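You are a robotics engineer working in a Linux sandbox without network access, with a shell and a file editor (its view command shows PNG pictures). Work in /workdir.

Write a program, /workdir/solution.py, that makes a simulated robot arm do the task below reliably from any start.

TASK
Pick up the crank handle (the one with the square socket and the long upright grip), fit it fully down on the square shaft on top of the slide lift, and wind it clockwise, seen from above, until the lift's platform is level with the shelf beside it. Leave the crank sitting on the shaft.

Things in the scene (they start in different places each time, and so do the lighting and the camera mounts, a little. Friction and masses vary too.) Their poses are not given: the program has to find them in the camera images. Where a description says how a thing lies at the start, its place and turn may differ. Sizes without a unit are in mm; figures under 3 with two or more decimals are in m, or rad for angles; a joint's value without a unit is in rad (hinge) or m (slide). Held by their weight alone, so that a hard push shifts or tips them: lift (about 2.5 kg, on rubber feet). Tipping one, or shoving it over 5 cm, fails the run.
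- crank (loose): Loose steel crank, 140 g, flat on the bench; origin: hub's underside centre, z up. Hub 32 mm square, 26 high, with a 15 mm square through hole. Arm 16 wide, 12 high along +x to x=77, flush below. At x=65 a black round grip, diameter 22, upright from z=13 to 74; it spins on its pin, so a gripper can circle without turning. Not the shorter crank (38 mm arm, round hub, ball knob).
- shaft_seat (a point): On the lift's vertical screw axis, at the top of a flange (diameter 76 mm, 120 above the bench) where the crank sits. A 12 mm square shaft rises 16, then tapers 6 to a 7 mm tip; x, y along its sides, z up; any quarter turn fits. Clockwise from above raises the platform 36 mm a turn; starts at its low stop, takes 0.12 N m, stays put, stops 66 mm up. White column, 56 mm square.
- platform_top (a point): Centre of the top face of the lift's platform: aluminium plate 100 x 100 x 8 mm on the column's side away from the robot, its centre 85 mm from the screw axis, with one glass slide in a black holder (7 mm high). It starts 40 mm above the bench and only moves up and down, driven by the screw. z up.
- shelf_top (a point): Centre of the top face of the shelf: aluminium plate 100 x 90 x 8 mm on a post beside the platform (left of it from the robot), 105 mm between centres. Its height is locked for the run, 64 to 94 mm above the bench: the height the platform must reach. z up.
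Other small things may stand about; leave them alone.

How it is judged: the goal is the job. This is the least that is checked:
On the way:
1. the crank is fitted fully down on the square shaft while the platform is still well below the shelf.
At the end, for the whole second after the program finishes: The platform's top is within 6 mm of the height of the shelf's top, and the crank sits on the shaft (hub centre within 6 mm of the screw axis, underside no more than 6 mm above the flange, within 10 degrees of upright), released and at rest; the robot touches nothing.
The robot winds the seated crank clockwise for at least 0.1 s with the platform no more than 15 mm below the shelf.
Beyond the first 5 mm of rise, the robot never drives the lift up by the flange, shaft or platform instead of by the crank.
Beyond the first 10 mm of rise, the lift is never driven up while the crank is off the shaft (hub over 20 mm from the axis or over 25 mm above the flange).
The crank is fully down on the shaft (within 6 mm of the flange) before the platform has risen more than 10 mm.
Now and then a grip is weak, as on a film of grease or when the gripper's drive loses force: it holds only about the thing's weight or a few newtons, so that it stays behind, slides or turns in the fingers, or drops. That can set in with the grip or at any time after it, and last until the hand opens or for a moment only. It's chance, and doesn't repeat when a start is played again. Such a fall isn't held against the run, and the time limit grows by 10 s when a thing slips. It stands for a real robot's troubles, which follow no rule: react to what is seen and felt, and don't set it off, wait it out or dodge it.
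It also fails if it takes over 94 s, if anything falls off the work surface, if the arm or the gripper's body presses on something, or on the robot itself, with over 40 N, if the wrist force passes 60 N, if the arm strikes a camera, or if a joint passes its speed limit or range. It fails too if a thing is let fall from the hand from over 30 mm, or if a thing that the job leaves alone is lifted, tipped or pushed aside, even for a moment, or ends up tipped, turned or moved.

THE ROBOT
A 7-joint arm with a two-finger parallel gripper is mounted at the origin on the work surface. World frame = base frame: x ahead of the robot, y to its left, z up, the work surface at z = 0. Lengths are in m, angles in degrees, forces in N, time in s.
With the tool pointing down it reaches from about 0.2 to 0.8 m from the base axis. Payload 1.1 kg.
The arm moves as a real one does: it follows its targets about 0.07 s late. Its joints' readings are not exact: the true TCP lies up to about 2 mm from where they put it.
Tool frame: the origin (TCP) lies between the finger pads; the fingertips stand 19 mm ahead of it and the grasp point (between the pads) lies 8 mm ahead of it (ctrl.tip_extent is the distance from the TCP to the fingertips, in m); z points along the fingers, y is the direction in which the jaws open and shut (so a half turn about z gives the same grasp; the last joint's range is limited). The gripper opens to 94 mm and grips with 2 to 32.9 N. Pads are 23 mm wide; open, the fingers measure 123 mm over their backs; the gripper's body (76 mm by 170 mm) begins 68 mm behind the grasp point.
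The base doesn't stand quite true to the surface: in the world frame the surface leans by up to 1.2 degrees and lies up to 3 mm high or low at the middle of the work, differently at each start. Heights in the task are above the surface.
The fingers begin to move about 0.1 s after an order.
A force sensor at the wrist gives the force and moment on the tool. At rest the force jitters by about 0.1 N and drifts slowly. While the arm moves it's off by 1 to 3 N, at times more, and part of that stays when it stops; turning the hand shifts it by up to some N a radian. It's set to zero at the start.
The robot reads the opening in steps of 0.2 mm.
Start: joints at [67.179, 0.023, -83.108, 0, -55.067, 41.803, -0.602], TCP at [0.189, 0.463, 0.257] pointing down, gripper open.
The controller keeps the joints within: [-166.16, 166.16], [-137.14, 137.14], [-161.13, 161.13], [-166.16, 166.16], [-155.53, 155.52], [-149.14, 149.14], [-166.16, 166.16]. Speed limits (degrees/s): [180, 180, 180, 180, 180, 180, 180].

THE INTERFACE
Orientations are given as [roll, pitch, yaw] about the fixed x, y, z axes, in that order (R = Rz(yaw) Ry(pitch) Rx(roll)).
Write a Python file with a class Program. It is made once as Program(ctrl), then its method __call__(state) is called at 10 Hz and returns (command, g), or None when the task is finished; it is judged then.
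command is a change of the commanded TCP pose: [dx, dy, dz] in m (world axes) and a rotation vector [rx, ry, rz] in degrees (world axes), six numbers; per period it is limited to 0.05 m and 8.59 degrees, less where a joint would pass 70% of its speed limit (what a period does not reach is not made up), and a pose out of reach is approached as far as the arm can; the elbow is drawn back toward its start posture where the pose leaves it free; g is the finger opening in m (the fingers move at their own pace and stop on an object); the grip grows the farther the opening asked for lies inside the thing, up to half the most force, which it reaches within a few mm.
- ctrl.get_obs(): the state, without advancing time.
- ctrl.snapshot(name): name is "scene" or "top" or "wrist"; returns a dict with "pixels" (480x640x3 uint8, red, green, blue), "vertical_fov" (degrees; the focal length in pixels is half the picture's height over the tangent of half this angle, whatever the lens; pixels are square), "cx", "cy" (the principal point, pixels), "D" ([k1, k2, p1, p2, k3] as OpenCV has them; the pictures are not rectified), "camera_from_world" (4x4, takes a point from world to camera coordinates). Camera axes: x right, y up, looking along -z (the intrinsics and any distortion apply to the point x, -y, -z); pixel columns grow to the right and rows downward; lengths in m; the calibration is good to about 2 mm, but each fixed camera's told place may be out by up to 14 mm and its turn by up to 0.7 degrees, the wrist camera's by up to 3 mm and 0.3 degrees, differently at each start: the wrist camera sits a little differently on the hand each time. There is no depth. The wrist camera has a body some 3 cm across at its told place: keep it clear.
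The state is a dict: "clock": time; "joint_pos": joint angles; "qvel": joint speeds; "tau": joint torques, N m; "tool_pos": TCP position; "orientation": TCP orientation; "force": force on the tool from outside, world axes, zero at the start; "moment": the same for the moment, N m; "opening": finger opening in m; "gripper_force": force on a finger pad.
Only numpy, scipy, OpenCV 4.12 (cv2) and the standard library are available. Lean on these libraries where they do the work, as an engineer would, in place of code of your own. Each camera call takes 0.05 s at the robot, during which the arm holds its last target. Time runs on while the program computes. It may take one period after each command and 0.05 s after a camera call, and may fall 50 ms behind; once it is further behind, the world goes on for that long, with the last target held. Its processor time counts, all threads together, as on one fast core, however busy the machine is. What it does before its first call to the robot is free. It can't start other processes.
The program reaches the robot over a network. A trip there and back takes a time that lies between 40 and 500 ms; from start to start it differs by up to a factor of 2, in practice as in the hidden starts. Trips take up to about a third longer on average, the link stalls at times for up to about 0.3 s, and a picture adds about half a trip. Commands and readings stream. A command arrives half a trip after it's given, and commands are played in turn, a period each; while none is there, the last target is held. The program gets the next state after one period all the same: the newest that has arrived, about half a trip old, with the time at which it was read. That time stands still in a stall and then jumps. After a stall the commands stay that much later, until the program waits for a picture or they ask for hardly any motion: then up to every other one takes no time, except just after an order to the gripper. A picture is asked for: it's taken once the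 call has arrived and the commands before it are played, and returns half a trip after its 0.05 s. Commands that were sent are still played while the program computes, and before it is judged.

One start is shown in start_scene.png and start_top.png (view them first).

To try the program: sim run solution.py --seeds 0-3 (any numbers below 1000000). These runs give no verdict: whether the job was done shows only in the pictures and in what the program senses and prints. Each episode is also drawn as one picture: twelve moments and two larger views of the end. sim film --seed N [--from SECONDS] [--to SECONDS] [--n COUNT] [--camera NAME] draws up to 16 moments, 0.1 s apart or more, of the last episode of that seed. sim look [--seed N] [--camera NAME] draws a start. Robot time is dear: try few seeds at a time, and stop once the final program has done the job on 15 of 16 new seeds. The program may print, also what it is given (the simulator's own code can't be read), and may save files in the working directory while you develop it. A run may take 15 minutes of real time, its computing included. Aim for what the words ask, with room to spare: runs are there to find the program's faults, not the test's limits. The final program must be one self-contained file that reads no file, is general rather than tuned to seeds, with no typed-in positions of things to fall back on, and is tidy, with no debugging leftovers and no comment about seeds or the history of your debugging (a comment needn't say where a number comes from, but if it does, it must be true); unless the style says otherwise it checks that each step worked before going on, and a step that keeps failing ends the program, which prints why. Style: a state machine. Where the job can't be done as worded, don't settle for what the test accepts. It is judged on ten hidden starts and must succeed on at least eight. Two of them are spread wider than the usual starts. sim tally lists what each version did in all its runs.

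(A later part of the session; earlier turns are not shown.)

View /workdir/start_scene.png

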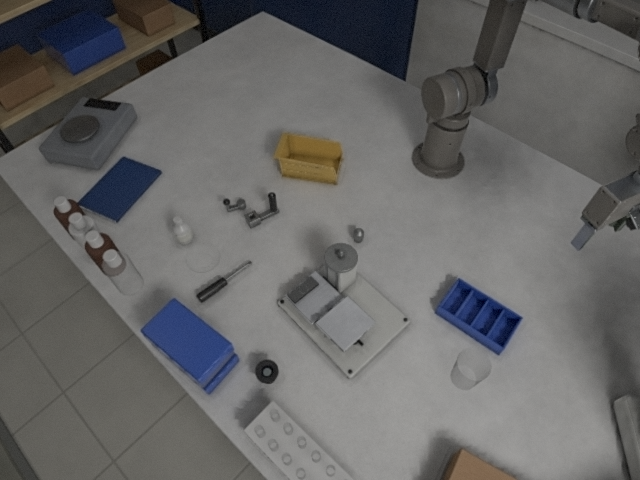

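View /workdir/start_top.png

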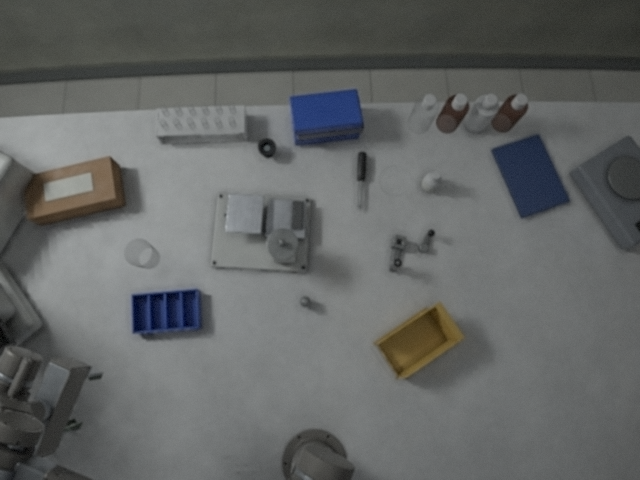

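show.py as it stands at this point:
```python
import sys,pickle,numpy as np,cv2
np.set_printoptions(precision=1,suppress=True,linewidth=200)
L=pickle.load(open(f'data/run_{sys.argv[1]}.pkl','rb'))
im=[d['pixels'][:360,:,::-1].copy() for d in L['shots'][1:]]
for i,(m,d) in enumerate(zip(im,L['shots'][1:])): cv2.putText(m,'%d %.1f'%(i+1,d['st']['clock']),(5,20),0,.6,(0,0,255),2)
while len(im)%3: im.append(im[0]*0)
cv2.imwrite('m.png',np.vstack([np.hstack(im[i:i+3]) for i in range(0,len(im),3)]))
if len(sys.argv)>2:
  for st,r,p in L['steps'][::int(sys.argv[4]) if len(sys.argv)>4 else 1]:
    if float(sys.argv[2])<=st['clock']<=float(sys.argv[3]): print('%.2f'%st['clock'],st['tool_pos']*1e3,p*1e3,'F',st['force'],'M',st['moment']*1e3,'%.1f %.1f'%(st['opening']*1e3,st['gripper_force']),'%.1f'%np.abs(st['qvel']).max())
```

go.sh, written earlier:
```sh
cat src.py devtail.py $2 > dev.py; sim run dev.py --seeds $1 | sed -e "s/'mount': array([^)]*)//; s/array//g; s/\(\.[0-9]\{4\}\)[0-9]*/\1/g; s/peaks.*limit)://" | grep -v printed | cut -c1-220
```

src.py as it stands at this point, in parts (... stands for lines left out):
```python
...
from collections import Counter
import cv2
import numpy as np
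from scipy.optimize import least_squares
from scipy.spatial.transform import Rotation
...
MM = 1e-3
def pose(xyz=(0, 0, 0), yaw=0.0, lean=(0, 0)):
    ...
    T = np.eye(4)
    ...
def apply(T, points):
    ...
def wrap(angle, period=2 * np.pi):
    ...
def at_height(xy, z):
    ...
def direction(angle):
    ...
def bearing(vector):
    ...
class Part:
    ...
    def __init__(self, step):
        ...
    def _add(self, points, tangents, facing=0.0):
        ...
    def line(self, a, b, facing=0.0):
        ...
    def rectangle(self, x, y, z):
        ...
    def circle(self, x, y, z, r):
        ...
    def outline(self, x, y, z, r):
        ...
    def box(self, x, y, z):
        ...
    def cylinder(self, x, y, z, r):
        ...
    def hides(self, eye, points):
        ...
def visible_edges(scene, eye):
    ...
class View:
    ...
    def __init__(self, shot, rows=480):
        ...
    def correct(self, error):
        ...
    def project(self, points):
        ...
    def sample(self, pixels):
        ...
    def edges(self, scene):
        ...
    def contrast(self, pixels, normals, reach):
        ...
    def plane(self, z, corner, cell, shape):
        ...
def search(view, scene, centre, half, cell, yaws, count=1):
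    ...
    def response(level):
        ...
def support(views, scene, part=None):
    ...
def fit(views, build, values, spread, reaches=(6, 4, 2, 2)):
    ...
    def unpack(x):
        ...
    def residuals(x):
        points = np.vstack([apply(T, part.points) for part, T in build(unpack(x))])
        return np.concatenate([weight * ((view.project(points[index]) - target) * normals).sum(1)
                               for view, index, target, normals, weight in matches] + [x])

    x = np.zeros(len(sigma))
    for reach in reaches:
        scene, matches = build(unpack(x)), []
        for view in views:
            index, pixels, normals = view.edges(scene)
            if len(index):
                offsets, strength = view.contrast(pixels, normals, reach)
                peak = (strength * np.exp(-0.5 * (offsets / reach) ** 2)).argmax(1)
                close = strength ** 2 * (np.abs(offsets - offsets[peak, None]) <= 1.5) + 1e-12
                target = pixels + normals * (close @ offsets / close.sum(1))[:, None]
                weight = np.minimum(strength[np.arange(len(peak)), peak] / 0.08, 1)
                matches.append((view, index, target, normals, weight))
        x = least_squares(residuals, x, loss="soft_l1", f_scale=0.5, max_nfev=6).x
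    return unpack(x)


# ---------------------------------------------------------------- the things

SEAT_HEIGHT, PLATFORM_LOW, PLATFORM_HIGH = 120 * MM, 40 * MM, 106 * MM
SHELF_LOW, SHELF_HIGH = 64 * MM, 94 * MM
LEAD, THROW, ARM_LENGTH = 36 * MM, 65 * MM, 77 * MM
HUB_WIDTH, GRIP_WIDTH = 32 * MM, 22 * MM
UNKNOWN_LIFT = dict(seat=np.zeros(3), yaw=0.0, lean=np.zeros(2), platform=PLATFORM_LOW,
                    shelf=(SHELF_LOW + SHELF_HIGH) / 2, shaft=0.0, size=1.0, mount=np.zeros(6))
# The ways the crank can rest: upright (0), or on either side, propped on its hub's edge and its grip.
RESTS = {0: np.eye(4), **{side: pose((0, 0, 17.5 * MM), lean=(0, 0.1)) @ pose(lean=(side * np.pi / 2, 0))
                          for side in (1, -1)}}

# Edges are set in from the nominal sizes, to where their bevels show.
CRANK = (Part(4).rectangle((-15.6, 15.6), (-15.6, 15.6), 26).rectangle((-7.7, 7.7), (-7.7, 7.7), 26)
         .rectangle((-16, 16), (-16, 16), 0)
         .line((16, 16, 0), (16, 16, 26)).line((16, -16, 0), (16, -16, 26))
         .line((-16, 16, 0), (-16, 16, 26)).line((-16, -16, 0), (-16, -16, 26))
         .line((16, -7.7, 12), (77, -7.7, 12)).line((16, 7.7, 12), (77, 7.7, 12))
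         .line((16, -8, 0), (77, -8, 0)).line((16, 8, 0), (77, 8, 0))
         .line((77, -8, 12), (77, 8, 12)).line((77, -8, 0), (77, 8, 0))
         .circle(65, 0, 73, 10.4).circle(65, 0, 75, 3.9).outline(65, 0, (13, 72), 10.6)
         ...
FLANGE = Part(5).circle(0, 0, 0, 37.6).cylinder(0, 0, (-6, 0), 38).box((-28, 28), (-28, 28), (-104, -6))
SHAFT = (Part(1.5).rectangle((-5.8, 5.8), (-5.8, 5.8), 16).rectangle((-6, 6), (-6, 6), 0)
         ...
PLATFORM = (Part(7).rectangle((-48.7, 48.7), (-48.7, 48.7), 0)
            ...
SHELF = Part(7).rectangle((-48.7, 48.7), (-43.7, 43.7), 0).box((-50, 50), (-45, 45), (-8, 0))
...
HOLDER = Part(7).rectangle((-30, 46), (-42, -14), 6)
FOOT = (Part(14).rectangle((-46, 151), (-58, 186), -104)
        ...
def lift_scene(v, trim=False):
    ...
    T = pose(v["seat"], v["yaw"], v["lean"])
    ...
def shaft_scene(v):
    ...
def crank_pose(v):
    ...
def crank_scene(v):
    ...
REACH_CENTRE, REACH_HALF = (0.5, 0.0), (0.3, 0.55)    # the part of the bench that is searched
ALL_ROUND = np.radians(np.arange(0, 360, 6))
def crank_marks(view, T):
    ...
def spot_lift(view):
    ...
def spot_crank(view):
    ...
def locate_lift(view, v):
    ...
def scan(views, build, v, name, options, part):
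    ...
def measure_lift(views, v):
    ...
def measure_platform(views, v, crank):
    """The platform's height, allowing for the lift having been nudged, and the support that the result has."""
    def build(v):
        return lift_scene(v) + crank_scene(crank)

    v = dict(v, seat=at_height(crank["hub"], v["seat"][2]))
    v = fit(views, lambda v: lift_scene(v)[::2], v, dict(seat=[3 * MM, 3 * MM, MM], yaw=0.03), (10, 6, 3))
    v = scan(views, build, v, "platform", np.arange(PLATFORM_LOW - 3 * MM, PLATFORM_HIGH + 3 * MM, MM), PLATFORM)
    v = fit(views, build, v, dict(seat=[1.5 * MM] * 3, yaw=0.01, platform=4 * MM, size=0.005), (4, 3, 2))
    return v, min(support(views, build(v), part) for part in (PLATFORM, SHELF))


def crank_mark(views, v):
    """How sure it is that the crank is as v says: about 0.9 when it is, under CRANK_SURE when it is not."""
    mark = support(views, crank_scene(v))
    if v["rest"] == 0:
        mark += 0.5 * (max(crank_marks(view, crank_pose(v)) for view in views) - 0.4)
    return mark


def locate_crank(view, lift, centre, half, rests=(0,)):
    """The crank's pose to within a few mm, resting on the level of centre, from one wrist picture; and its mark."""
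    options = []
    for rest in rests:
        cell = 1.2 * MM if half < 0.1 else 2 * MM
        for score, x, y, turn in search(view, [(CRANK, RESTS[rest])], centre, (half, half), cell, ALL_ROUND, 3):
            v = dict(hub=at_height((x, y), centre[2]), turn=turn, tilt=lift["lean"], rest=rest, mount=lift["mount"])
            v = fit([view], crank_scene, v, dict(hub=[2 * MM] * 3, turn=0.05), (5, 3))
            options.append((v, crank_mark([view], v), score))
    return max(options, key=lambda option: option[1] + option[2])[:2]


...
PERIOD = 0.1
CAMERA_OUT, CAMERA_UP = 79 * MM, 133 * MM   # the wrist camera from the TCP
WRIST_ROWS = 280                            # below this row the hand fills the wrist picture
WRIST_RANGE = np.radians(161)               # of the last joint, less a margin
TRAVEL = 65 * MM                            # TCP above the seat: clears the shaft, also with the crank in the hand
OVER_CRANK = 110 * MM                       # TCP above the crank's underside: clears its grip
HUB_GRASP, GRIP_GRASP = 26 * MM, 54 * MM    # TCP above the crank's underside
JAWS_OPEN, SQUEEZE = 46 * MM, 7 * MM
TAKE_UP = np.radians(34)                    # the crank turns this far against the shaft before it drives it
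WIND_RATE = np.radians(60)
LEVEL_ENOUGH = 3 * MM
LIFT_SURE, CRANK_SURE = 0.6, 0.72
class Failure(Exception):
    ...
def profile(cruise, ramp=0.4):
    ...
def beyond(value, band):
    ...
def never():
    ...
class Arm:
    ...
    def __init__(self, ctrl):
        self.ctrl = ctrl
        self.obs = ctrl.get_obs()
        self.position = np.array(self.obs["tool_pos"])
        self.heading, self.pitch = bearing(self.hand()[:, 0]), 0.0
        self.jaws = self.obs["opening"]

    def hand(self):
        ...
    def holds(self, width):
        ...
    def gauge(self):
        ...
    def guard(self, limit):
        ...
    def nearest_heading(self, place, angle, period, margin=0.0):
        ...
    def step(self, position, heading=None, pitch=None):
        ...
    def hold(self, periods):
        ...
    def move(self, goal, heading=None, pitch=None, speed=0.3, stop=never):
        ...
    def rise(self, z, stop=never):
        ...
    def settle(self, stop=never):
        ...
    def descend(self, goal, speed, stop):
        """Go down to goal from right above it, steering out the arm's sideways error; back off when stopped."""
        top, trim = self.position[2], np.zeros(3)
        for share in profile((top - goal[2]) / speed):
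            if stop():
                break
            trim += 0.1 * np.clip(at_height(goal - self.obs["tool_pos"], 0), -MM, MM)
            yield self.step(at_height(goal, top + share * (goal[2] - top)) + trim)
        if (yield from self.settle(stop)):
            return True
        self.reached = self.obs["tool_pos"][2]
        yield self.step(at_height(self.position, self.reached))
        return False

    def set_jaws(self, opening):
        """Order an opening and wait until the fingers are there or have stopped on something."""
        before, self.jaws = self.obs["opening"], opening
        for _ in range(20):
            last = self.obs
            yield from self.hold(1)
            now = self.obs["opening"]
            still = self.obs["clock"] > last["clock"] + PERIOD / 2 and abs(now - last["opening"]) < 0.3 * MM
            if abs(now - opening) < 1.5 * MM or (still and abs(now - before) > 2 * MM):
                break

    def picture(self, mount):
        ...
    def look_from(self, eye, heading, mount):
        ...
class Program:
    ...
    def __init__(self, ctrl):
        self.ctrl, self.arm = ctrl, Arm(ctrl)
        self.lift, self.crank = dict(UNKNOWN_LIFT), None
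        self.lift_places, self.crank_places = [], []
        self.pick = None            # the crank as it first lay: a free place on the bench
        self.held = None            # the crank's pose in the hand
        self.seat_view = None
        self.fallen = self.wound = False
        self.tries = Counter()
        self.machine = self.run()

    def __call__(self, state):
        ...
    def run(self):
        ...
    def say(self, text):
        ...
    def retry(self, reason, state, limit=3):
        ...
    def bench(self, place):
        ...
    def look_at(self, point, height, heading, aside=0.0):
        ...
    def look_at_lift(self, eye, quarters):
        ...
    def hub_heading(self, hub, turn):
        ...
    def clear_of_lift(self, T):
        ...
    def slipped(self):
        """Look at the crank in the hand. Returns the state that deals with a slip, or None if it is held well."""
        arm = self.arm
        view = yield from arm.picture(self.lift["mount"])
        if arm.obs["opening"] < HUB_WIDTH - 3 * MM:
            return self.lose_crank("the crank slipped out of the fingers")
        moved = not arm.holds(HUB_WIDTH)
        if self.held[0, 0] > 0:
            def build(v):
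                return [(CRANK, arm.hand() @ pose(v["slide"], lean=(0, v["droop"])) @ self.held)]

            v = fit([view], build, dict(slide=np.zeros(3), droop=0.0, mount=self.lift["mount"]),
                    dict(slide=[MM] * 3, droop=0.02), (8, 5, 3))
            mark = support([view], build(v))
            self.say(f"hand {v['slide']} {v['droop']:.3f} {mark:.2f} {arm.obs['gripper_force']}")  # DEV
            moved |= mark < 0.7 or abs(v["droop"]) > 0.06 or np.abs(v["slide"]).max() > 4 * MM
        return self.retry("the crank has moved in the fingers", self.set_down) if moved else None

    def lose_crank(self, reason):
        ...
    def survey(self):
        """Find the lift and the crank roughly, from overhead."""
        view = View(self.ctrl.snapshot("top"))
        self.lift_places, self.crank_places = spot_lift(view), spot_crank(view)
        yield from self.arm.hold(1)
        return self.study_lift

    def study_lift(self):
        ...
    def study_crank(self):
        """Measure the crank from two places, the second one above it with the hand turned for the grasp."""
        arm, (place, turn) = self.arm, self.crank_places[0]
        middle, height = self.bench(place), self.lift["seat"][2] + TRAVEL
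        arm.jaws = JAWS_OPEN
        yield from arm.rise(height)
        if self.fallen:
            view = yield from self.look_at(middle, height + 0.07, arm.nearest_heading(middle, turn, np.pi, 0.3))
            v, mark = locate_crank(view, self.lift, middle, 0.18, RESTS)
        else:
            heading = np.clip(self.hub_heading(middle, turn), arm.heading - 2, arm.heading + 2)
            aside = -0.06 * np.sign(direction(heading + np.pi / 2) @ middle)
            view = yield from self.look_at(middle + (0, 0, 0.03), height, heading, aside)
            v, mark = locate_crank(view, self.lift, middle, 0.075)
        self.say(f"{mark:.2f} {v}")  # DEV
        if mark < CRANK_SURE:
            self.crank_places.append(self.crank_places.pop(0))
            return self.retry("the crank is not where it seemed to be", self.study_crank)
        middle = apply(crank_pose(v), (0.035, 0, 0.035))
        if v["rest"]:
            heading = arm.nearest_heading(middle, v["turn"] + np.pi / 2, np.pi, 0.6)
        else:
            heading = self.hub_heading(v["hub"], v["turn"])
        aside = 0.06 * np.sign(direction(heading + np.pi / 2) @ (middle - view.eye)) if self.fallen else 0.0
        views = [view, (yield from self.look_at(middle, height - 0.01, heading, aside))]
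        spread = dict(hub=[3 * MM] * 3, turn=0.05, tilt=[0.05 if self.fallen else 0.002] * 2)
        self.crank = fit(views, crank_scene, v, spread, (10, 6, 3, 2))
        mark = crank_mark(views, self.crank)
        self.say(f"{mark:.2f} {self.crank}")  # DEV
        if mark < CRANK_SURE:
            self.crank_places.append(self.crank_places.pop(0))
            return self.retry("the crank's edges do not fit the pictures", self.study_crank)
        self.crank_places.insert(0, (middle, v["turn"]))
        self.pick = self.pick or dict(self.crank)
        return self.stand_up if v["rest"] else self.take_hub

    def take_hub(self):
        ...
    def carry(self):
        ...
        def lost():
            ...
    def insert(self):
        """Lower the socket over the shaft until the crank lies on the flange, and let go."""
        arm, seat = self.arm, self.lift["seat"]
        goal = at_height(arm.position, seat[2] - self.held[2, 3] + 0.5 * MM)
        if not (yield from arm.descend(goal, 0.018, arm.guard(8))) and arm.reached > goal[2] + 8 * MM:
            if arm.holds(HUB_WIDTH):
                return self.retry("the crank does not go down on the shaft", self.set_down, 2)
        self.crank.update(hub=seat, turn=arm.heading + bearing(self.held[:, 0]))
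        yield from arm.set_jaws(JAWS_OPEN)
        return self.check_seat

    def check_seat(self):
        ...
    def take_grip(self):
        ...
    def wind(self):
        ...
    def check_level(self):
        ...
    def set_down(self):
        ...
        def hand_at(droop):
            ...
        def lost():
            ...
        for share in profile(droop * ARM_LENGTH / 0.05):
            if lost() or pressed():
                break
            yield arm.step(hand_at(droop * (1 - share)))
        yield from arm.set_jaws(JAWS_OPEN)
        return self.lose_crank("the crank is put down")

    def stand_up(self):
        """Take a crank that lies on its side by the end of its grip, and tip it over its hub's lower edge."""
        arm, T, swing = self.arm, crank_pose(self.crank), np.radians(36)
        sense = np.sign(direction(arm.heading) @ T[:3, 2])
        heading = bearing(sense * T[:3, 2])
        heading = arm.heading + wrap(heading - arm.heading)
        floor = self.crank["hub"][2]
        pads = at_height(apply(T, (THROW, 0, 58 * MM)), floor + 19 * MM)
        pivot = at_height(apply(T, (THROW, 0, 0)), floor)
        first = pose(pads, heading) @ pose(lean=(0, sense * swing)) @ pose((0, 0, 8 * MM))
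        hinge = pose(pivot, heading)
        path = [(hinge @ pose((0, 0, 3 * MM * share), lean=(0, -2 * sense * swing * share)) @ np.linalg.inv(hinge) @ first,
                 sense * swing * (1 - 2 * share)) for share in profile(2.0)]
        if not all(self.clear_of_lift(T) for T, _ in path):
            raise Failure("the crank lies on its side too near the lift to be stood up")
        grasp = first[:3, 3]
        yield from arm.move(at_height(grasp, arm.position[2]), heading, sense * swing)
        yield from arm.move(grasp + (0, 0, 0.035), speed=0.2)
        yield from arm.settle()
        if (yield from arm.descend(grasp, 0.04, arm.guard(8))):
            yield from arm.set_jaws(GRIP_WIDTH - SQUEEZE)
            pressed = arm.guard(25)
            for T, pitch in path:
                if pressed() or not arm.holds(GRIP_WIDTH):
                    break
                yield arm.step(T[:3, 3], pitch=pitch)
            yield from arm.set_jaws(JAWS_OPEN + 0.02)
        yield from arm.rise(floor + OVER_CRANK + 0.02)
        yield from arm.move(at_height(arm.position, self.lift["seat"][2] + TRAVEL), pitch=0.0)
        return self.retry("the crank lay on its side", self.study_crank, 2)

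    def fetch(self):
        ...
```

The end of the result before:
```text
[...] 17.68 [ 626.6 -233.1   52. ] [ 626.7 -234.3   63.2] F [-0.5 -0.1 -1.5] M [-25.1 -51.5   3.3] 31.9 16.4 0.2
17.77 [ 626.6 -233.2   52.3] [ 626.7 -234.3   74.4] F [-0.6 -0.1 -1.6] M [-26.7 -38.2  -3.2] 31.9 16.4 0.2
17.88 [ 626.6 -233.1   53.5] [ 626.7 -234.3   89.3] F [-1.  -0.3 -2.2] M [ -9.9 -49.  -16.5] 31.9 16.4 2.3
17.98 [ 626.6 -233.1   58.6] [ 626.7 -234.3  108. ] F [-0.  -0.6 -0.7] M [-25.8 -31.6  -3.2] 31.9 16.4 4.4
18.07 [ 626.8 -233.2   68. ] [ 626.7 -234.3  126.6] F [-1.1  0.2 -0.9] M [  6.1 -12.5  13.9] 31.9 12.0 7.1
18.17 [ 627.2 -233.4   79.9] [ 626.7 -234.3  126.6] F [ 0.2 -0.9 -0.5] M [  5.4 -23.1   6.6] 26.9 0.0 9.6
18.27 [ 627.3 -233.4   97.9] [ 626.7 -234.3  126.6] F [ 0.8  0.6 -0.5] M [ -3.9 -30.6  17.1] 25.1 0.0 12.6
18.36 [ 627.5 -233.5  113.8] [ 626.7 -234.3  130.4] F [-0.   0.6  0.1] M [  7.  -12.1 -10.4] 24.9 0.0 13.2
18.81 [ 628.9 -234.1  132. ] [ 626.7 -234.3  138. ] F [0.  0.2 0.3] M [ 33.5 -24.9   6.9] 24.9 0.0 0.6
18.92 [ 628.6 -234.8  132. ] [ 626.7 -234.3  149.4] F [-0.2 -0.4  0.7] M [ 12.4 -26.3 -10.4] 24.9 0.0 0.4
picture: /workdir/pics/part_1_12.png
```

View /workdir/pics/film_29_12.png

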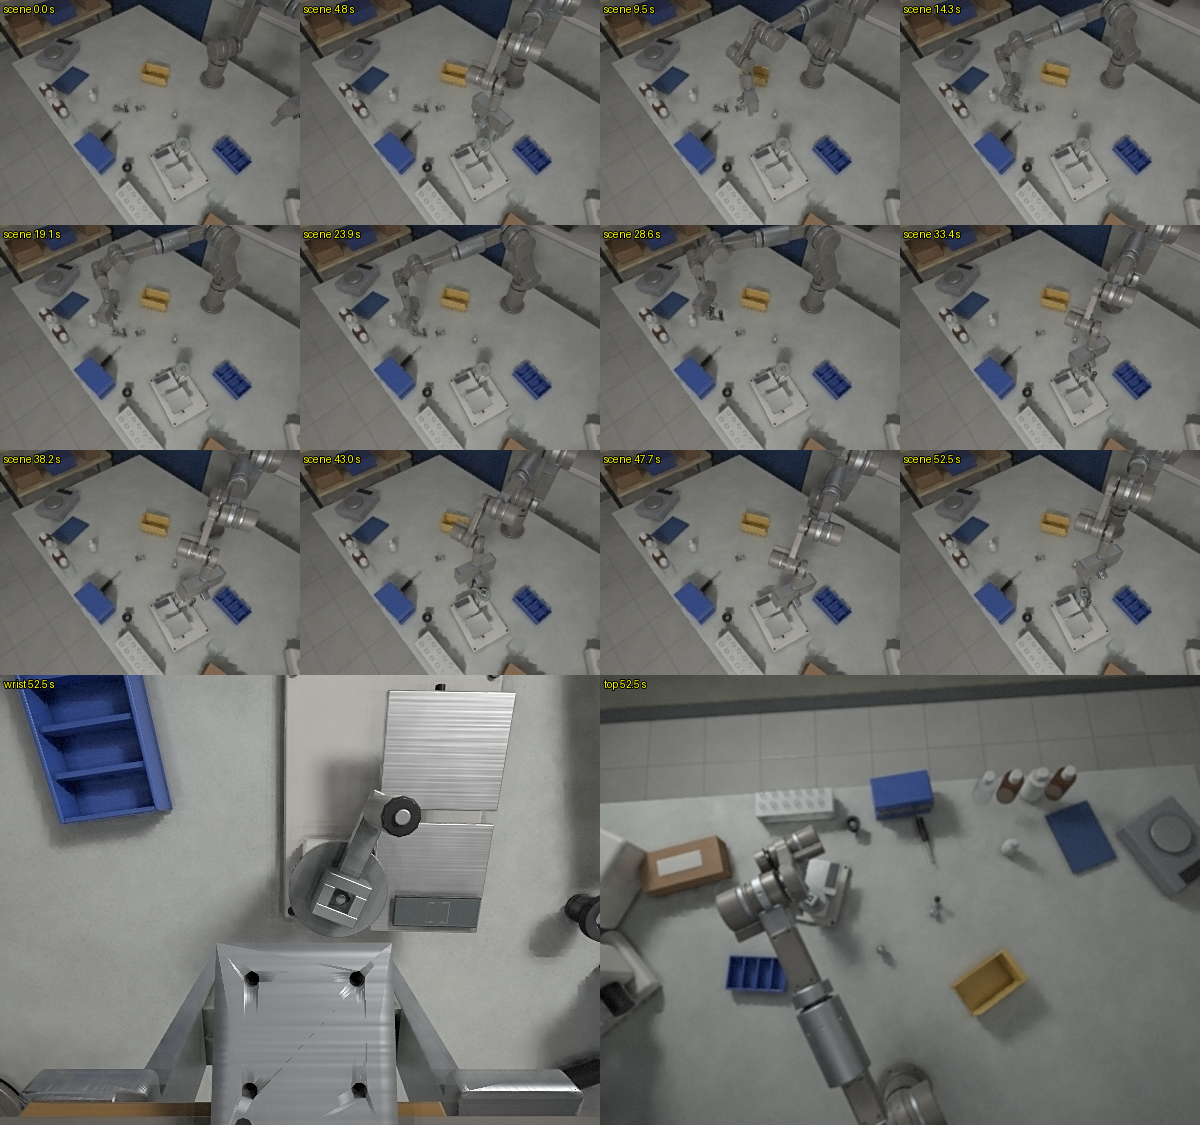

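```bash
cd /workdir; cat > tamper.py <<'E'

_Q = Program
class Program(_Q):
    n = None
    def say(s, t):
        if t == STATE and s.n is None: s.n = 0
        super().say(t)
    def tamper(s, r):
        if s.n is not None and r is not None:
            s.n += 1
            if s.n == AT: print('TAMPER', s.arm.position)
            if AT <= s.n < AT + LEN and r[1] < .04: return r[0], GAP
        return r
E
t(){ (echo "STATE,AT,LEN,GAP='$2',$3,$4,$5"; cat tamper.py) > tt.py; sh go.sh $1 tt.py; }; t 1 carry 25 4 .036; t 2 carry 22 4 .036; t 3 carry 15 12 .0318; t 4 wind 25 8 .045
```

```text
seed 1: ran (68.78 s, 1.85 s of it while the program computed)
   {'wrist_N': 10.48, 'joint_speed': 0.72}
      0.0 s  survey
      0.7 s  study_lift
      8.0 s  0.41 0.89 {'seat': ([0.61  , 0.0826, 0.1206]), 'yaw': 0.3647, 'lean': ([-0.0091,  0.0222]), 'platform': 0.04, 'shelf': 0.0739, 'shaft': 0.3684, 'size': 1.0026, }
      8.0 s  study_crank
     10.8 s  0.86 {'hub': ([ 0.5732, -0.2452,  0.0007]), 'turn': 4.9366, 'tilt': ([-0.0091,  0.0222]), 'rest': 0, }
     12.0 s  0.91 {'hub': ([ 0.5732, -0.2451,  0.0005]), 'turn': 4.9402, 'tilt': ([-0.0054,  0.0187]), 'rest': 0, }
     12.0 s  take_hub
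     15.8 s  carry
     16.8 s  hand [-0.0009 -0.0002 -0.0006] 0.017 0.91 16.3398
    TAMPER [ 0.5897 -0.0972  0.1806]
     19.6 s  the crank slipped out of the fingers
     19.6 s  study_crank
     21.1 s  0.82 {'hub': ([ 0.7171, -0.019 , -0.0016]), 'turn': 4.7736, 'tilt': ([-0.0091,  0.0222]), 'rest': 1, }
     23.6 s  0.86 {'hub': ([ 0.7181, -0.0214, -0.0042]), 'turn': 4.7501, 'tilt': ([-0.1125, -0.0021]), 'rest': 1, }
     23.6 s  stand_up
     33.6 s  the crank lay on its side
     33.6 s  study_crank
     35.9 s  0.88 {'hub': ([ 0.7254, -0.0242, -0.0023]), 'turn': 4.6324, 'tilt': ([-0.0091,  0.0222]), 'rest': 0, }
     37.8 s  0.86 {'hub': ([ 0.7253, -0.0241, -0.0019]), 'turn': 4.6380, 'tilt': ([-0.0071,  0.0137]), 'rest': 0, }
     37.8 s  take_hub
     43.0 s  carry
     44.0 s  hand [-0.0007 -0.0005 -0.002 ] 0.003 0.95 16.3543
     46.4 s  hand [-0.0007  0.0001  0.0005] 0.011 0.96 16.3545
     48.2 s  hand [-0.0006 -0.0005 -0.0014] 0.003 0.96 16.3548
     48.2 s  insert
     50.9 s  check_seat
     52.8 s  0.95 [ 0.0004 -0.0013 -0.001 ] 5.08
     52.8 s  take_grip
     55.9 s  wind
     63.4 s  give [-0.0006 -0.001   0.0004] 0.0628 0
     64.0 s  check_seat
     65.9 s  0.96 [-0.0012  0.0005 -0.0008] 5.12
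     65.9 s  check_level
     67.2 s  0.92 [-0.0009  0.0007  0.0006] 1.0051
     67.2 s  platform 74.0 mm, shelf 73.9 mm
     67.2 s  done
    log dc4df
seed 1 drawn, picture: /workdir/pics/film_30_1.png
1 run
seed 2: ran (28.47 s, 1.87 s of it while the program computed)
   {'wrist_N': 2.95, 'joint_speed': 0.58}
      0.0 s  survey
      0.8 s  study_lift
      7.8 s  0.42 0.85 {'seat': ([0.4561, 0.0162, 0.12  ]), 'yaw': -0.3167, 'lean': ([ 0.0192, -0.0002]), 'platform': 0.04, 'shelf': 0.0814, 'shaft': -0.3308, 'size': 1.0126, }
      7.8 s  study_crank
     10.4 s  0.93 {'hub': ([ 0.5537, -0.3454, -0.0054]), 'turn': 6.1543, 'tilt': ([ 0.0192, -0.0002]), 'rest': 0, }
     11.6 s  0.96 {'hub': ([ 0.5534, -0.3456, -0.0058]), 'turn': 6.1493, 'tilt': ([0.0106, 0.0002]), 'rest': 0, }
     11.6 s  take_hub
     15.3 s  carry
     16.2 s  hand [ 0.0004 -0.0001 -0.0012] 0.004 0.97 16.3788
    TAMPER [ 0.5312 -0.2646  0.18  ]
     18.9 s  the crank slipped out of the fingers
     18.9 s  study_crank
     20.4 s  0.48 {'hub': ([ 0.5808, -0.0793,  0.0023]), 'turn': 1.3051, 'tilt': ([ 0.0192, -0.0002]), 'rest': -1, }
     20.4 s  the crank is not where it seemed to be
     20.4 s  study_crank
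     22.8 s  0.52 {'hub': ([ 0.6537, -0.145 , -0.0039]), 'turn': 5.9891, 'tilt': ([ 0.0192, -0.0002]), 'rest': -1, }
     22.8 s  the crank is not where it seemed to be
     22.8 s  study_crank
     25.3 s  0.69 {'hub': ([ 0.4655, -0.2605, -0.0042]), 'turn': 6.1500, 'tilt': ([ 0.0192, -0.0002]), 'rest': 0, }
     25.3 s  the crank is not where it seemed to be
     25.3 s  study_crank
     26.8 s  0.59 {'hub': ([ 0.6127, -0.0104, -0.0381]), 'turn': 4.3692, 'tilt': ([ 0.0192, -0.0002]), 'rest': 1, }
     26.8 s  giving up: the crank is not where it seemed to be
    log b25b8
seed 2 drawn, picture: /workdir/pics/film_31_2.png
1 run
seed 3: ran (41.13 s, 0.92 s of it while the program computed)
   {'wrist_N': 8.87, 'joint_speed': 0.56}
      0.0 s  survey
      0.7 s  study_lift
      7.7 s  0.47 0.93 {'seat': ([0.4893, 0.171 , 0.1212]), 'yaw': 0.0647, 'lean': ([ 0.0081, -0.0202]), 'platform': 0.04, 'shelf': 0.0647, 'shaft': 0.0706, 'size': 1.0020, }
      7.7 s  study_crank
     10.7 s  0.92 {'hub': ([ 0.577 , -0.1222, -0.0005]), 'turn': 2.3848, 'tilt': ([ 0.0081, -0.0202]), 'rest': 0, }
     13.2 s  0.94 {'hub': ([ 0.5769, -0.1218,  0.0005]), 'turn': 2.3849, 'tilt': ([ 0.0069, -0.0193]), 'rest': 0, }
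     13.2 s  take_hub
     16.9 s  carry
     18.0 s  hand [ 0.0003 -0.0009 -0.0002] 0.008 0.95 16.3859
    TAMPER [ 0.5766 -0.1223  0.1696]
     20.7 s  hand [-0.0014 -0.0019  0.0012] 0.008 0.97 16.3859
     22.5 s  hand [ 0.0002 -0.0007 -0.0001] 0.015 0.91 16.3861
     22.5 s  insert
     25.2 s  check_seat
     27.1 s  0.99 [ 0.0001 -0.0006 -0.0004] 1.65
     27.1 s  take_grip
     30.1 s  wind
     36.0 s  give [-0.0007  0.0005  0.001 ] 0.0638 -0
     36.6 s  check_seat
     38.4 s  0.97 [-0.0009  0.0003 -0.0026] 3.69
     38.4 s  check_level
     39.5 s  0.92 [-0.0003 -0.0002  0.0001] 1.0096
     39.5 s  platform 63.2 mm, shelf 64.7 mm
     39.5 s  done
    log 3cbd9
seed 3 drawn, picture: /workdir/pics/film_32_3.png
1 run
seed 4: ran (55.37 s, 1.39 s of it while the program computed)
   {'wrist_N': 11.65, 'joint_speed': 0.53}
      0.0 s  survey
      0.9 s  study_lift
      8.6 s  0.42 0.86 {'seat': ([0.5542, 0.0528, 0.122 ]), 'yaw': -0.3319, 'lean': ([0.0016, 0.0153]), 'platform': 0.04, 'shelf': 0.0806, 'shaft': -0.3394, 'size': 1.0038, }
      8.6 s  study_crank
     11.8 s  0.92 {'hub': ([ 0.5504, -0.2023,  0.0012]), 'turn': 0.1069, 'tilt': ([0.0016, 0.0153]), 'rest': 0, }
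     13.1 s  0.96 {'hub': ([ 0.5502, -0.2025,  0.0012]), 'turn': 0.1069, 'tilt': ([-0.003 ,  0.0179]), 'rest': 0, }
     13.1 s  take_hub
     17.4 s  carry
     18.5 s  hand [0.0013 0.0001 0.0004] 0.001 0.93 16.4192
     21.2 s  hand [ 0.0027 -0.0018  0.0023] -0.001 0.96 16.4190
     23.2 s  hand [0.0006 0.     0.0001] 0.002 0.94 16.4191
     23.2 s  insert
     26.1 s  check_seat
     28.1 s  0.97 [ 0.0001 -0.0011 -0.0012] 5.95
     28.1 s  take_grip
     31.4 s  wind
    TAMPER [0.4986 0.0207 0.177 ]
     34.5 s  the grip slipped or jammed
     34.5 s  give [0.0004 0.0004 0.0001] 0.0641 -0
     34.7 s  check_seat
     36.5 s  0.97 [-0.0021 -0.0011 -0.0017] 3.67
     36.5 s  check_level
     39.0 s  0.71 [-0.0015 -0.0019  0.0003] 1.0065
     39.0 s  platform 51.1 mm, shelf 80.6 mm
     39.0 s  the platform is not level yet
     39.0 s  take_grip
     43.1 s  wind
     49.5 s  give [-0.0003  0.0004 -0.0007] 0.0629 20
     50.1 s  check_seat
     51.9 s  0.97 [-0.0003  0.0021 -0.0018] 4.90
     51.9 s  check_level
     53.7 s  0.76 [ 0.      0.0015 -0.0006] 1.0109
     53.7 s  platform 80.4 mm, shelf 80.6 mm
     53.7 s  done
    log 979af
seed 4 drawn, picture: /workdir/pics/film_33_4.png
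1 run
```

```bash
cd /workdir; python3 show.py b25b8; cp m.png m1.png; sim film --seed 1 --from 24 --to 34 --n 16
```

View /workdir/m1.png

View /workdir/pics/part_2_1.png

```text
picture: /workdir/pics/part_2_1.png
```

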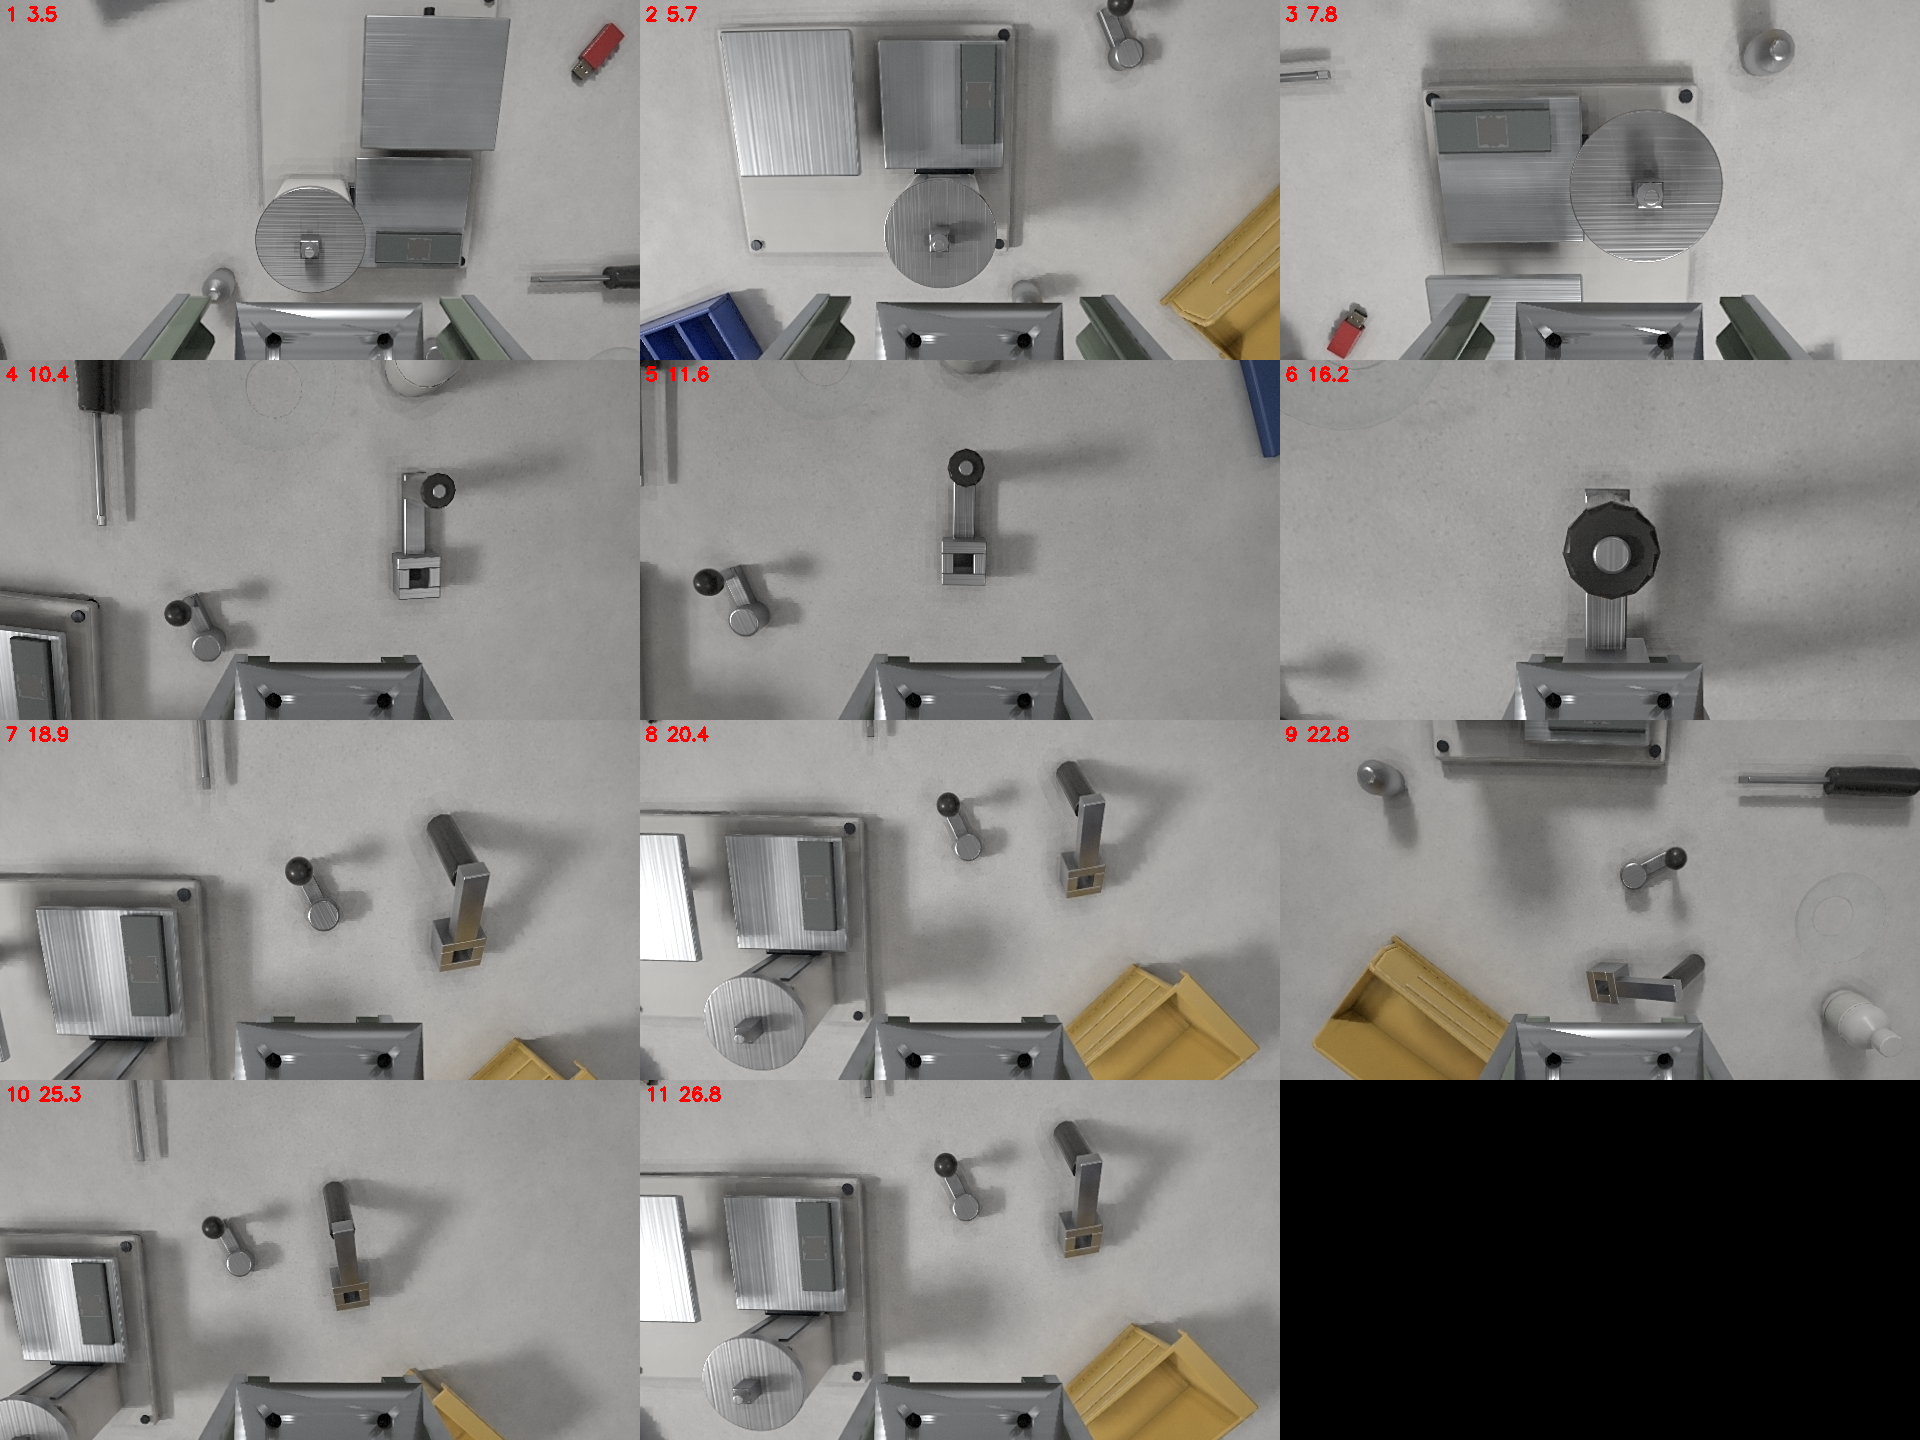

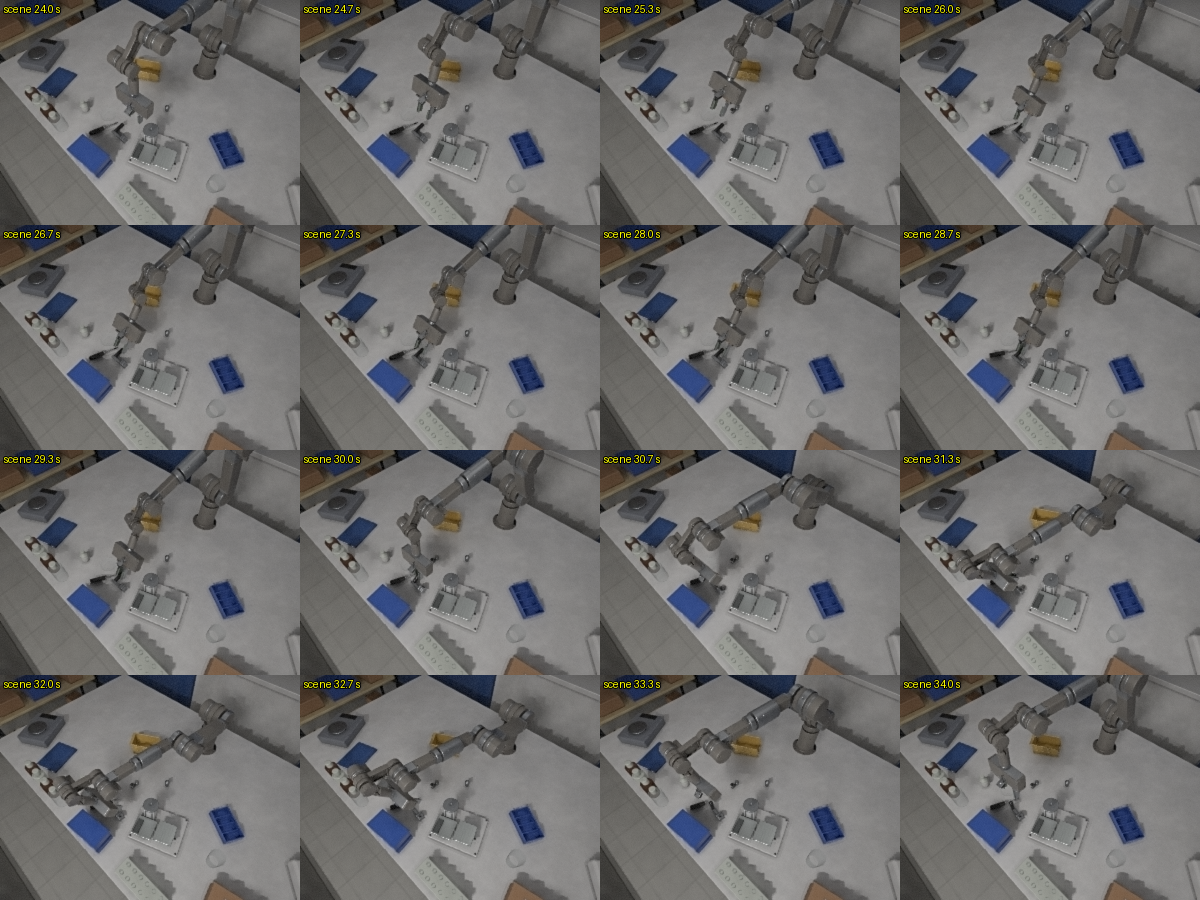

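```bash
cd /workdir; python3 - <<'E'
s=open('src.py').read()
def rep(a,b,n=1):
    global s
    assert s.count(a)>=1,a
    s=s.replace(a,b)
a=s.index("# The ways the crank can rest");b=s.index("# Edges are set in")
s=s[:a]+'''# The ways the crank can rest; on its side or its back it is propped on its hub's edge and its grip.
RESTS = {"upright": np.eye(4),
         "left": pose((0, 0, 17.5 * MM), lean=(0, 0.1)) @ pose(lean=(-np.pi / 2, 0)),
         "right": pose((0, 0, 17.5 * MM), lean=(0, 0.1)) @ pose(lean=(np.pi / 2, 0)),
         "back": pose((0, 0, 30.5 * MM), lean=(0, -0.588)) @ pose(lean=(np.pi, 0))}

'''+s[b:]
rep("RESTS[0]",'RESTS["upright"]'); rep('v["rest"] == 0','v["rest"] == "upright"'); rep("rests=(0,)",'rests=("upright",)')
rep('''.rectangle((-16, 16), (-16, 16), 0)
''','''.rectangle((-16, 16), (-16, 16), 0).rectangle((-7.7, 7.7), (-7.7, 7.7), 0)
''')
rep('''        if v["rest"]:
            heading = arm.nearest_heading(middle, v["turn"] + np.pi / 2, np.pi, 0.6)
        else:
            heading = self.hub_heading(v["hub"], v["turn"])
''','''        if v["rest"] == "upright":
            heading, then = self.hub_heading(v["hub"], v["turn"]), self.take_hub
        elif v["rest"] == "back":
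            heading, then = arm.nearest_heading(middle, v["turn"], np.pi, 0.1), self.topple
        else:
            heading, then = arm.nearest_heading(middle, v["turn"] + np.pi / 2, np.pi, 0.3), self.stand_up
''')
rep('return self.stand_up if v["rest"] else self.take_hub','return then')
rep('''    def stand_up(self):''','''    def topple(self):
        """Push a crank that stands on its back over onto its side, away from the lift."""
        arm = self.arm
        peak = at_height(apply(crank_pose(self.crank), (70 * MM, 0, 6 * MM)), self.crank["hub"][2] + 68 * MM)
        across = direction(self.crank["turn"] + np.pi / 2)
        across *= np.sign(across @ (peak - self.lift["seat"]))
        start = peak - 0.038 * across
        if not self.clear_of_lift(pose(start, arm.heading)):
            raise Failure("the crank stands on its back too near the lift to be turned over")
        arm.jaws = 2 * MM
        yield from arm.move(at_height(start, arm.position[2]))
        yield from arm.move(start + (0, 0, 0.03), speed=0.2)
        if (yield from arm.descend(start, 0.06, arm.guard(8))):
            yield from arm.move(peak + 0.02 * across, speed=0.06, stop=arm.guard(8))
        return self.lose_crank("the crank stood on its back")

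    def stand_up(self):''')
rep('''        if arm.obs["opening"] < HUB_WIDTH - 3 * MM:
            return self.lose_crank("the crank slipped out of the fingers")
''','''        if arm.obs["opening"] < HUB_WIDTH - 3 * MM:
            if np.linalg.norm((arm.obs["tool_pos"] - self.lift["seat"])[:2]) > 0.02:
                return self.lose_crank("the crank slipped out of the fingers")
            return self.retry("the crank slipped out of the fingers over the shaft", self.let_go)
''')
rep('''            def build(v):
                return [(CRANK, arm.hand() @ pose(''','''            hand = np.linalg.inv(view.told) @ self.camera_from_hand

            def build(v):
                return [(CRANK, hand @ pose(''')
rep('''        self.lift_places, self.crank_places = spot_lift(view), spot_crank(view)
''','''        self.camera_from_hand = View(self.ctrl.snapshot("wrist")).told @ self.arm.hand()
        self.lift_places, self.crank_places = spot_lift(view), spot_crank(view)
''')
rep("        self.seat_view = None\n","        self.camera_from_hand = self.seat_view = None\n")
rep('''        self.crank.update(hub=seat, turn=arm.heading + bearing(self.held[:, 0]))
        yield from arm.set_jaws(JAWS_OPEN)
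        return self.check_seat
''','''        return self.let_go

    def let_go(self):
        self.crank["turn"] = self.arm.heading + bearing(self.held[:, 0])
        yield from self.arm.set_jaws(JAWS_OPEN)
        return self.check_seat
''')
rep("until the crank lies on the flange, and let go.","until the crank lies on the flange.")
rep("self.reached = self.obs","self.stopped_at = self.obs");rep("arm.reached","arm.stopped_at")
rep('''        self.jaws = self.obs["opening"]
''','''        self.jaws = self.obs["opening"]
        self.stopped_at = None      # the TCP's height when a descent last met something
''')
open('src.py','w').write(s)
E
cat > t.sh <<'E'
(echo "STATE,AT,LEN,GAP='$2',$3,$4,$5"; cat tamper.py) > tt.py; sh go.sh $1 tt.py | awk '/TAMPER/{p=1} p||/ran|wrist_N|Error/' | grep -v -e drawn -e "1 run"
E
sh t.sh 2 carry 22 4 .036; sh t.sh 3 carry 20 1 .0328; sh t.sh 5 insert 1 4 .036; sh t.sh 6 carry 42 1 .0328
```

```text
seed 2: ran (59.01 s, 2.88 s of it while the program computed)
   {'wrist_N': 2.51, 'joint_speed': 0.58}
      8.0 s  study_crank
    TAMPER [ 0.5384 -0.2917  0.18  ]
     19.0 s  the crank slipped out of the fingers
     19.0 s  study_crank
     20.5 s  0.52 {'hub': ([ 0.5857, -0.0799, -0.0034]), 'turn': 1.2373, 'tilt': ([ 0.0196, -0.0003]), 'rest': 'left', }
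     20.5 s  the crank is not where it seemed to be
     20.5 s  study_crank
     23.0 s  0.65 {'hub': ([ 0.6835, -0.131 , -0.0042]), 'turn': 5.9658, 'tilt': ([ 0.0196, -0.0003]), 'rest': 'left', }
     23.0 s  the crank is not where it seemed to be
     23.0 s  study_crank
     25.6 s  0.88 {'hub': ([ 0.4797, -0.2939, -0.0064]), 'turn': 0.2319, 'tilt': ([ 0.0196, -0.0003]), 'rest': 'back', }
     27.5 s  0.88 {'hub': ([ 0.48  , -0.2941, -0.006 ]), 'turn': 0.2316, 'tilt': ([ 0.0152, -0.0128]), 'rest': 'back', }
     27.5 s  topple
     31.8 s  the crank stood on its back
     31.8 s  study_crank
     34.1 s  0.91 {'hub': ([ 0.4887, -0.3015, -0.0095]), 'turn': 5.5263, 'tilt': ([ 0.0196, -0.0003]), 'rest': 'back', }
     36.2 s  0.89 {'hub': ([ 0.49  , -0.3012, -0.0043]), 'turn': 5.5345, 'tilt': ([ 0.011 , -0.0044]), 'rest': 'back', }
     36.2 s  topple
     40.8 s  the crank stood on its back
     40.8 s  study_crank
     43.1 s  0.93 {'hub': ([ 0.4894, -0.3106, -0.0106]), 'turn': 4.5061, 'tilt': ([ 0.0196, -0.0003]), 'rest': 'back', }
     45.2 s  0.90 {'hub': ([ 0.4907, -0.3118, -0.0053]), 'turn': 4.5117, 'tilt': ([ 0.0031, -0.0003]), 'rest': 'back', }
     45.2 s  topple
     49.2 s  the crank stood on its back
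     49.2 s  study_crank
     51.5 s  0.89 {'hub': ([ 0.4973, -0.3207, -0.0082]), 'turn': 5.5026, 'tilt': ([ 0.0196, -0.0003]), 'rest': 'back', }
     53.6 s  0.89 {'hub': ([ 0.4975, -0.3216, -0.006 ]), 'turn': 5.4975, 'tilt': ([ 0.0121, -0.014 ]), 'rest': 'back', }
     53.6 s  topple
     57.5 s  giving up: the crank stood on its back
    log b25b8
seed 3: ran (69.04 s, 2.63 s of it while the program computed)
   {'wrist_N': 9.37, 'joint_speed': 0.57}
      8.3 s  study_crank
    TAMPER [ 0.5618 -0.0725  0.1811]
     21.4 s  the crank slipped out of the fingers
     21.4 s  study_crank
     23.0 s  0.91 {'hub': ([ 0.5235, -0.084 , -0.0024]), 'turn': 0.9557, 'tilt': ([ 0.0068, -0.0204]), 'rest': 'left', }
     26.3 s  0.88 {'hub': ([ 0.5243, -0.0839, -0.0008]), 'turn': 0.9595, 'tilt': ([-0.0038, -0.0332]), 'rest': 'left', }
     26.3 s  stand_up
     36.4 s  the crank lay on its side
     36.4 s  study_crank
     38.7 s  1.00 {'hub': ([ 0.5261, -0.084 , -0.0015]), 'turn': 0.9814, 'tilt': ([ 0.0068, -0.0204]), 'rest': 'upright', }
     40.6 s  0.94 {'hub': ([ 0.5261, -0.0839, -0.0013]), 'turn': 0.9847, 'tilt': ([-0.0017, -0.0155]), 'rest': 'upright', }
     40.6 s  take_hub
     44.8 s  carry
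     45.8 s  hand [ 0.001  -0.     -0.0002] 0.003 0.94 16.3827
     48.4 s  hand [ 0.001  -0.0001 -0.0002] 0.001 0.96 16.3832
     50.2 s  hand [ 0.0006 -0.0001  0.0009] 0.014 0.92 16.3834
     50.2 s  insert
     52.5 s  let_go
     53.0 s  check_seat
     54.9 s  0.98 [-0.0001  0.0004 -0.0001] 1.63
     54.9 s  take_grip
     57.9 s  wind
     63.8 s  give [-0.0009  0.0005  0.0015] 0.0639 -0
     64.4 s  check_seat
     66.3 s  0.98 [-0.0008 -0.0007 -0.0024] 3.64
     66.3 s  check_level
     67.4 s  0.90 [-0.0006 -0.0013  0.    ] 1.0091
     67.4 s  platform 63.5 mm, shelf 65.0 mm
     67.4 s  done
    log 3cbd9
seed 5: ran (34.53 s, 1.4 s of it while the program computed)
   {'wrist_N': 26.84, 'joint_speed': 0.45}
      8.3 s  study_crank
     16.4 s  the crank has moved in the fingers
     18.2 s  the crank is put down
     18.2 s  study_crank
    TAMPER [0.5103 0.0362 0.1789]
    Traceback (most recent call last):
      File "/workdir/dev.py", line 989, in __call__
        try: r = super().__call__(st)
                 ~~~~~~~~~~~~~~~~^^^^
      File "/workdir/dev.py", line 596, in __call__
        return next(self.machine, None)
      File "/workdir/dev.py", line 603, in run
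        state = yield from state()
                ^^^^^^^^^^^^^^^^^^
      File "/workdir/dev.py", line 789, in insert
        if not (yield from arm.descend(goal, 0.018, arm.guard(8))) and arm.stopped_at > goal[2] + 8 * MM:
                ^^^^^^^^^^^^^^^^^^^^^^^^^^^^^^^^^^^^^^^^^^^^^^^^^
      File "/workdir/dev.py", line 550, in descend
        yield self.step(at_height(self.position, self.reached))
                                                 ^^^^^^^^^^^^
    AttributeError: 'Arm' object has no attribute 'reached'
    
    log 17887
seed 6: ran (43.23 s, 1.27 s of it while the program computed)
   {'wrist_N': 11.43, 'joint_speed': 0.58}
      8.2 s  study_crank
    TAMPER [0.4457 0.0544 0.1849]
     21.6 s  the crank slipped out of the fingers over the shaft
     21.6 s  let_go
     22.1 s  check_seat
     23.9 s  1.00 [ 0.0001 -0.0001  0.0001] 2.77
     23.9 s  take_grip
     26.7 s  wind
     37.0 s  give [0.0006 0.001  0.0006] 0.0638 16
     37.6 s  check_seat
     39.6 s  0.99 [ 0.0003  0.0001 -0.0002] 6.07
     39.6 s  check_level
     41.6 s  0.82 [ 0.0004 -0.0002  0.001 ] 1.0054
     41.6 s  platform 91.3 mm, shelf 92.8 mm
     41.6 s  done
    log 87c6b
```

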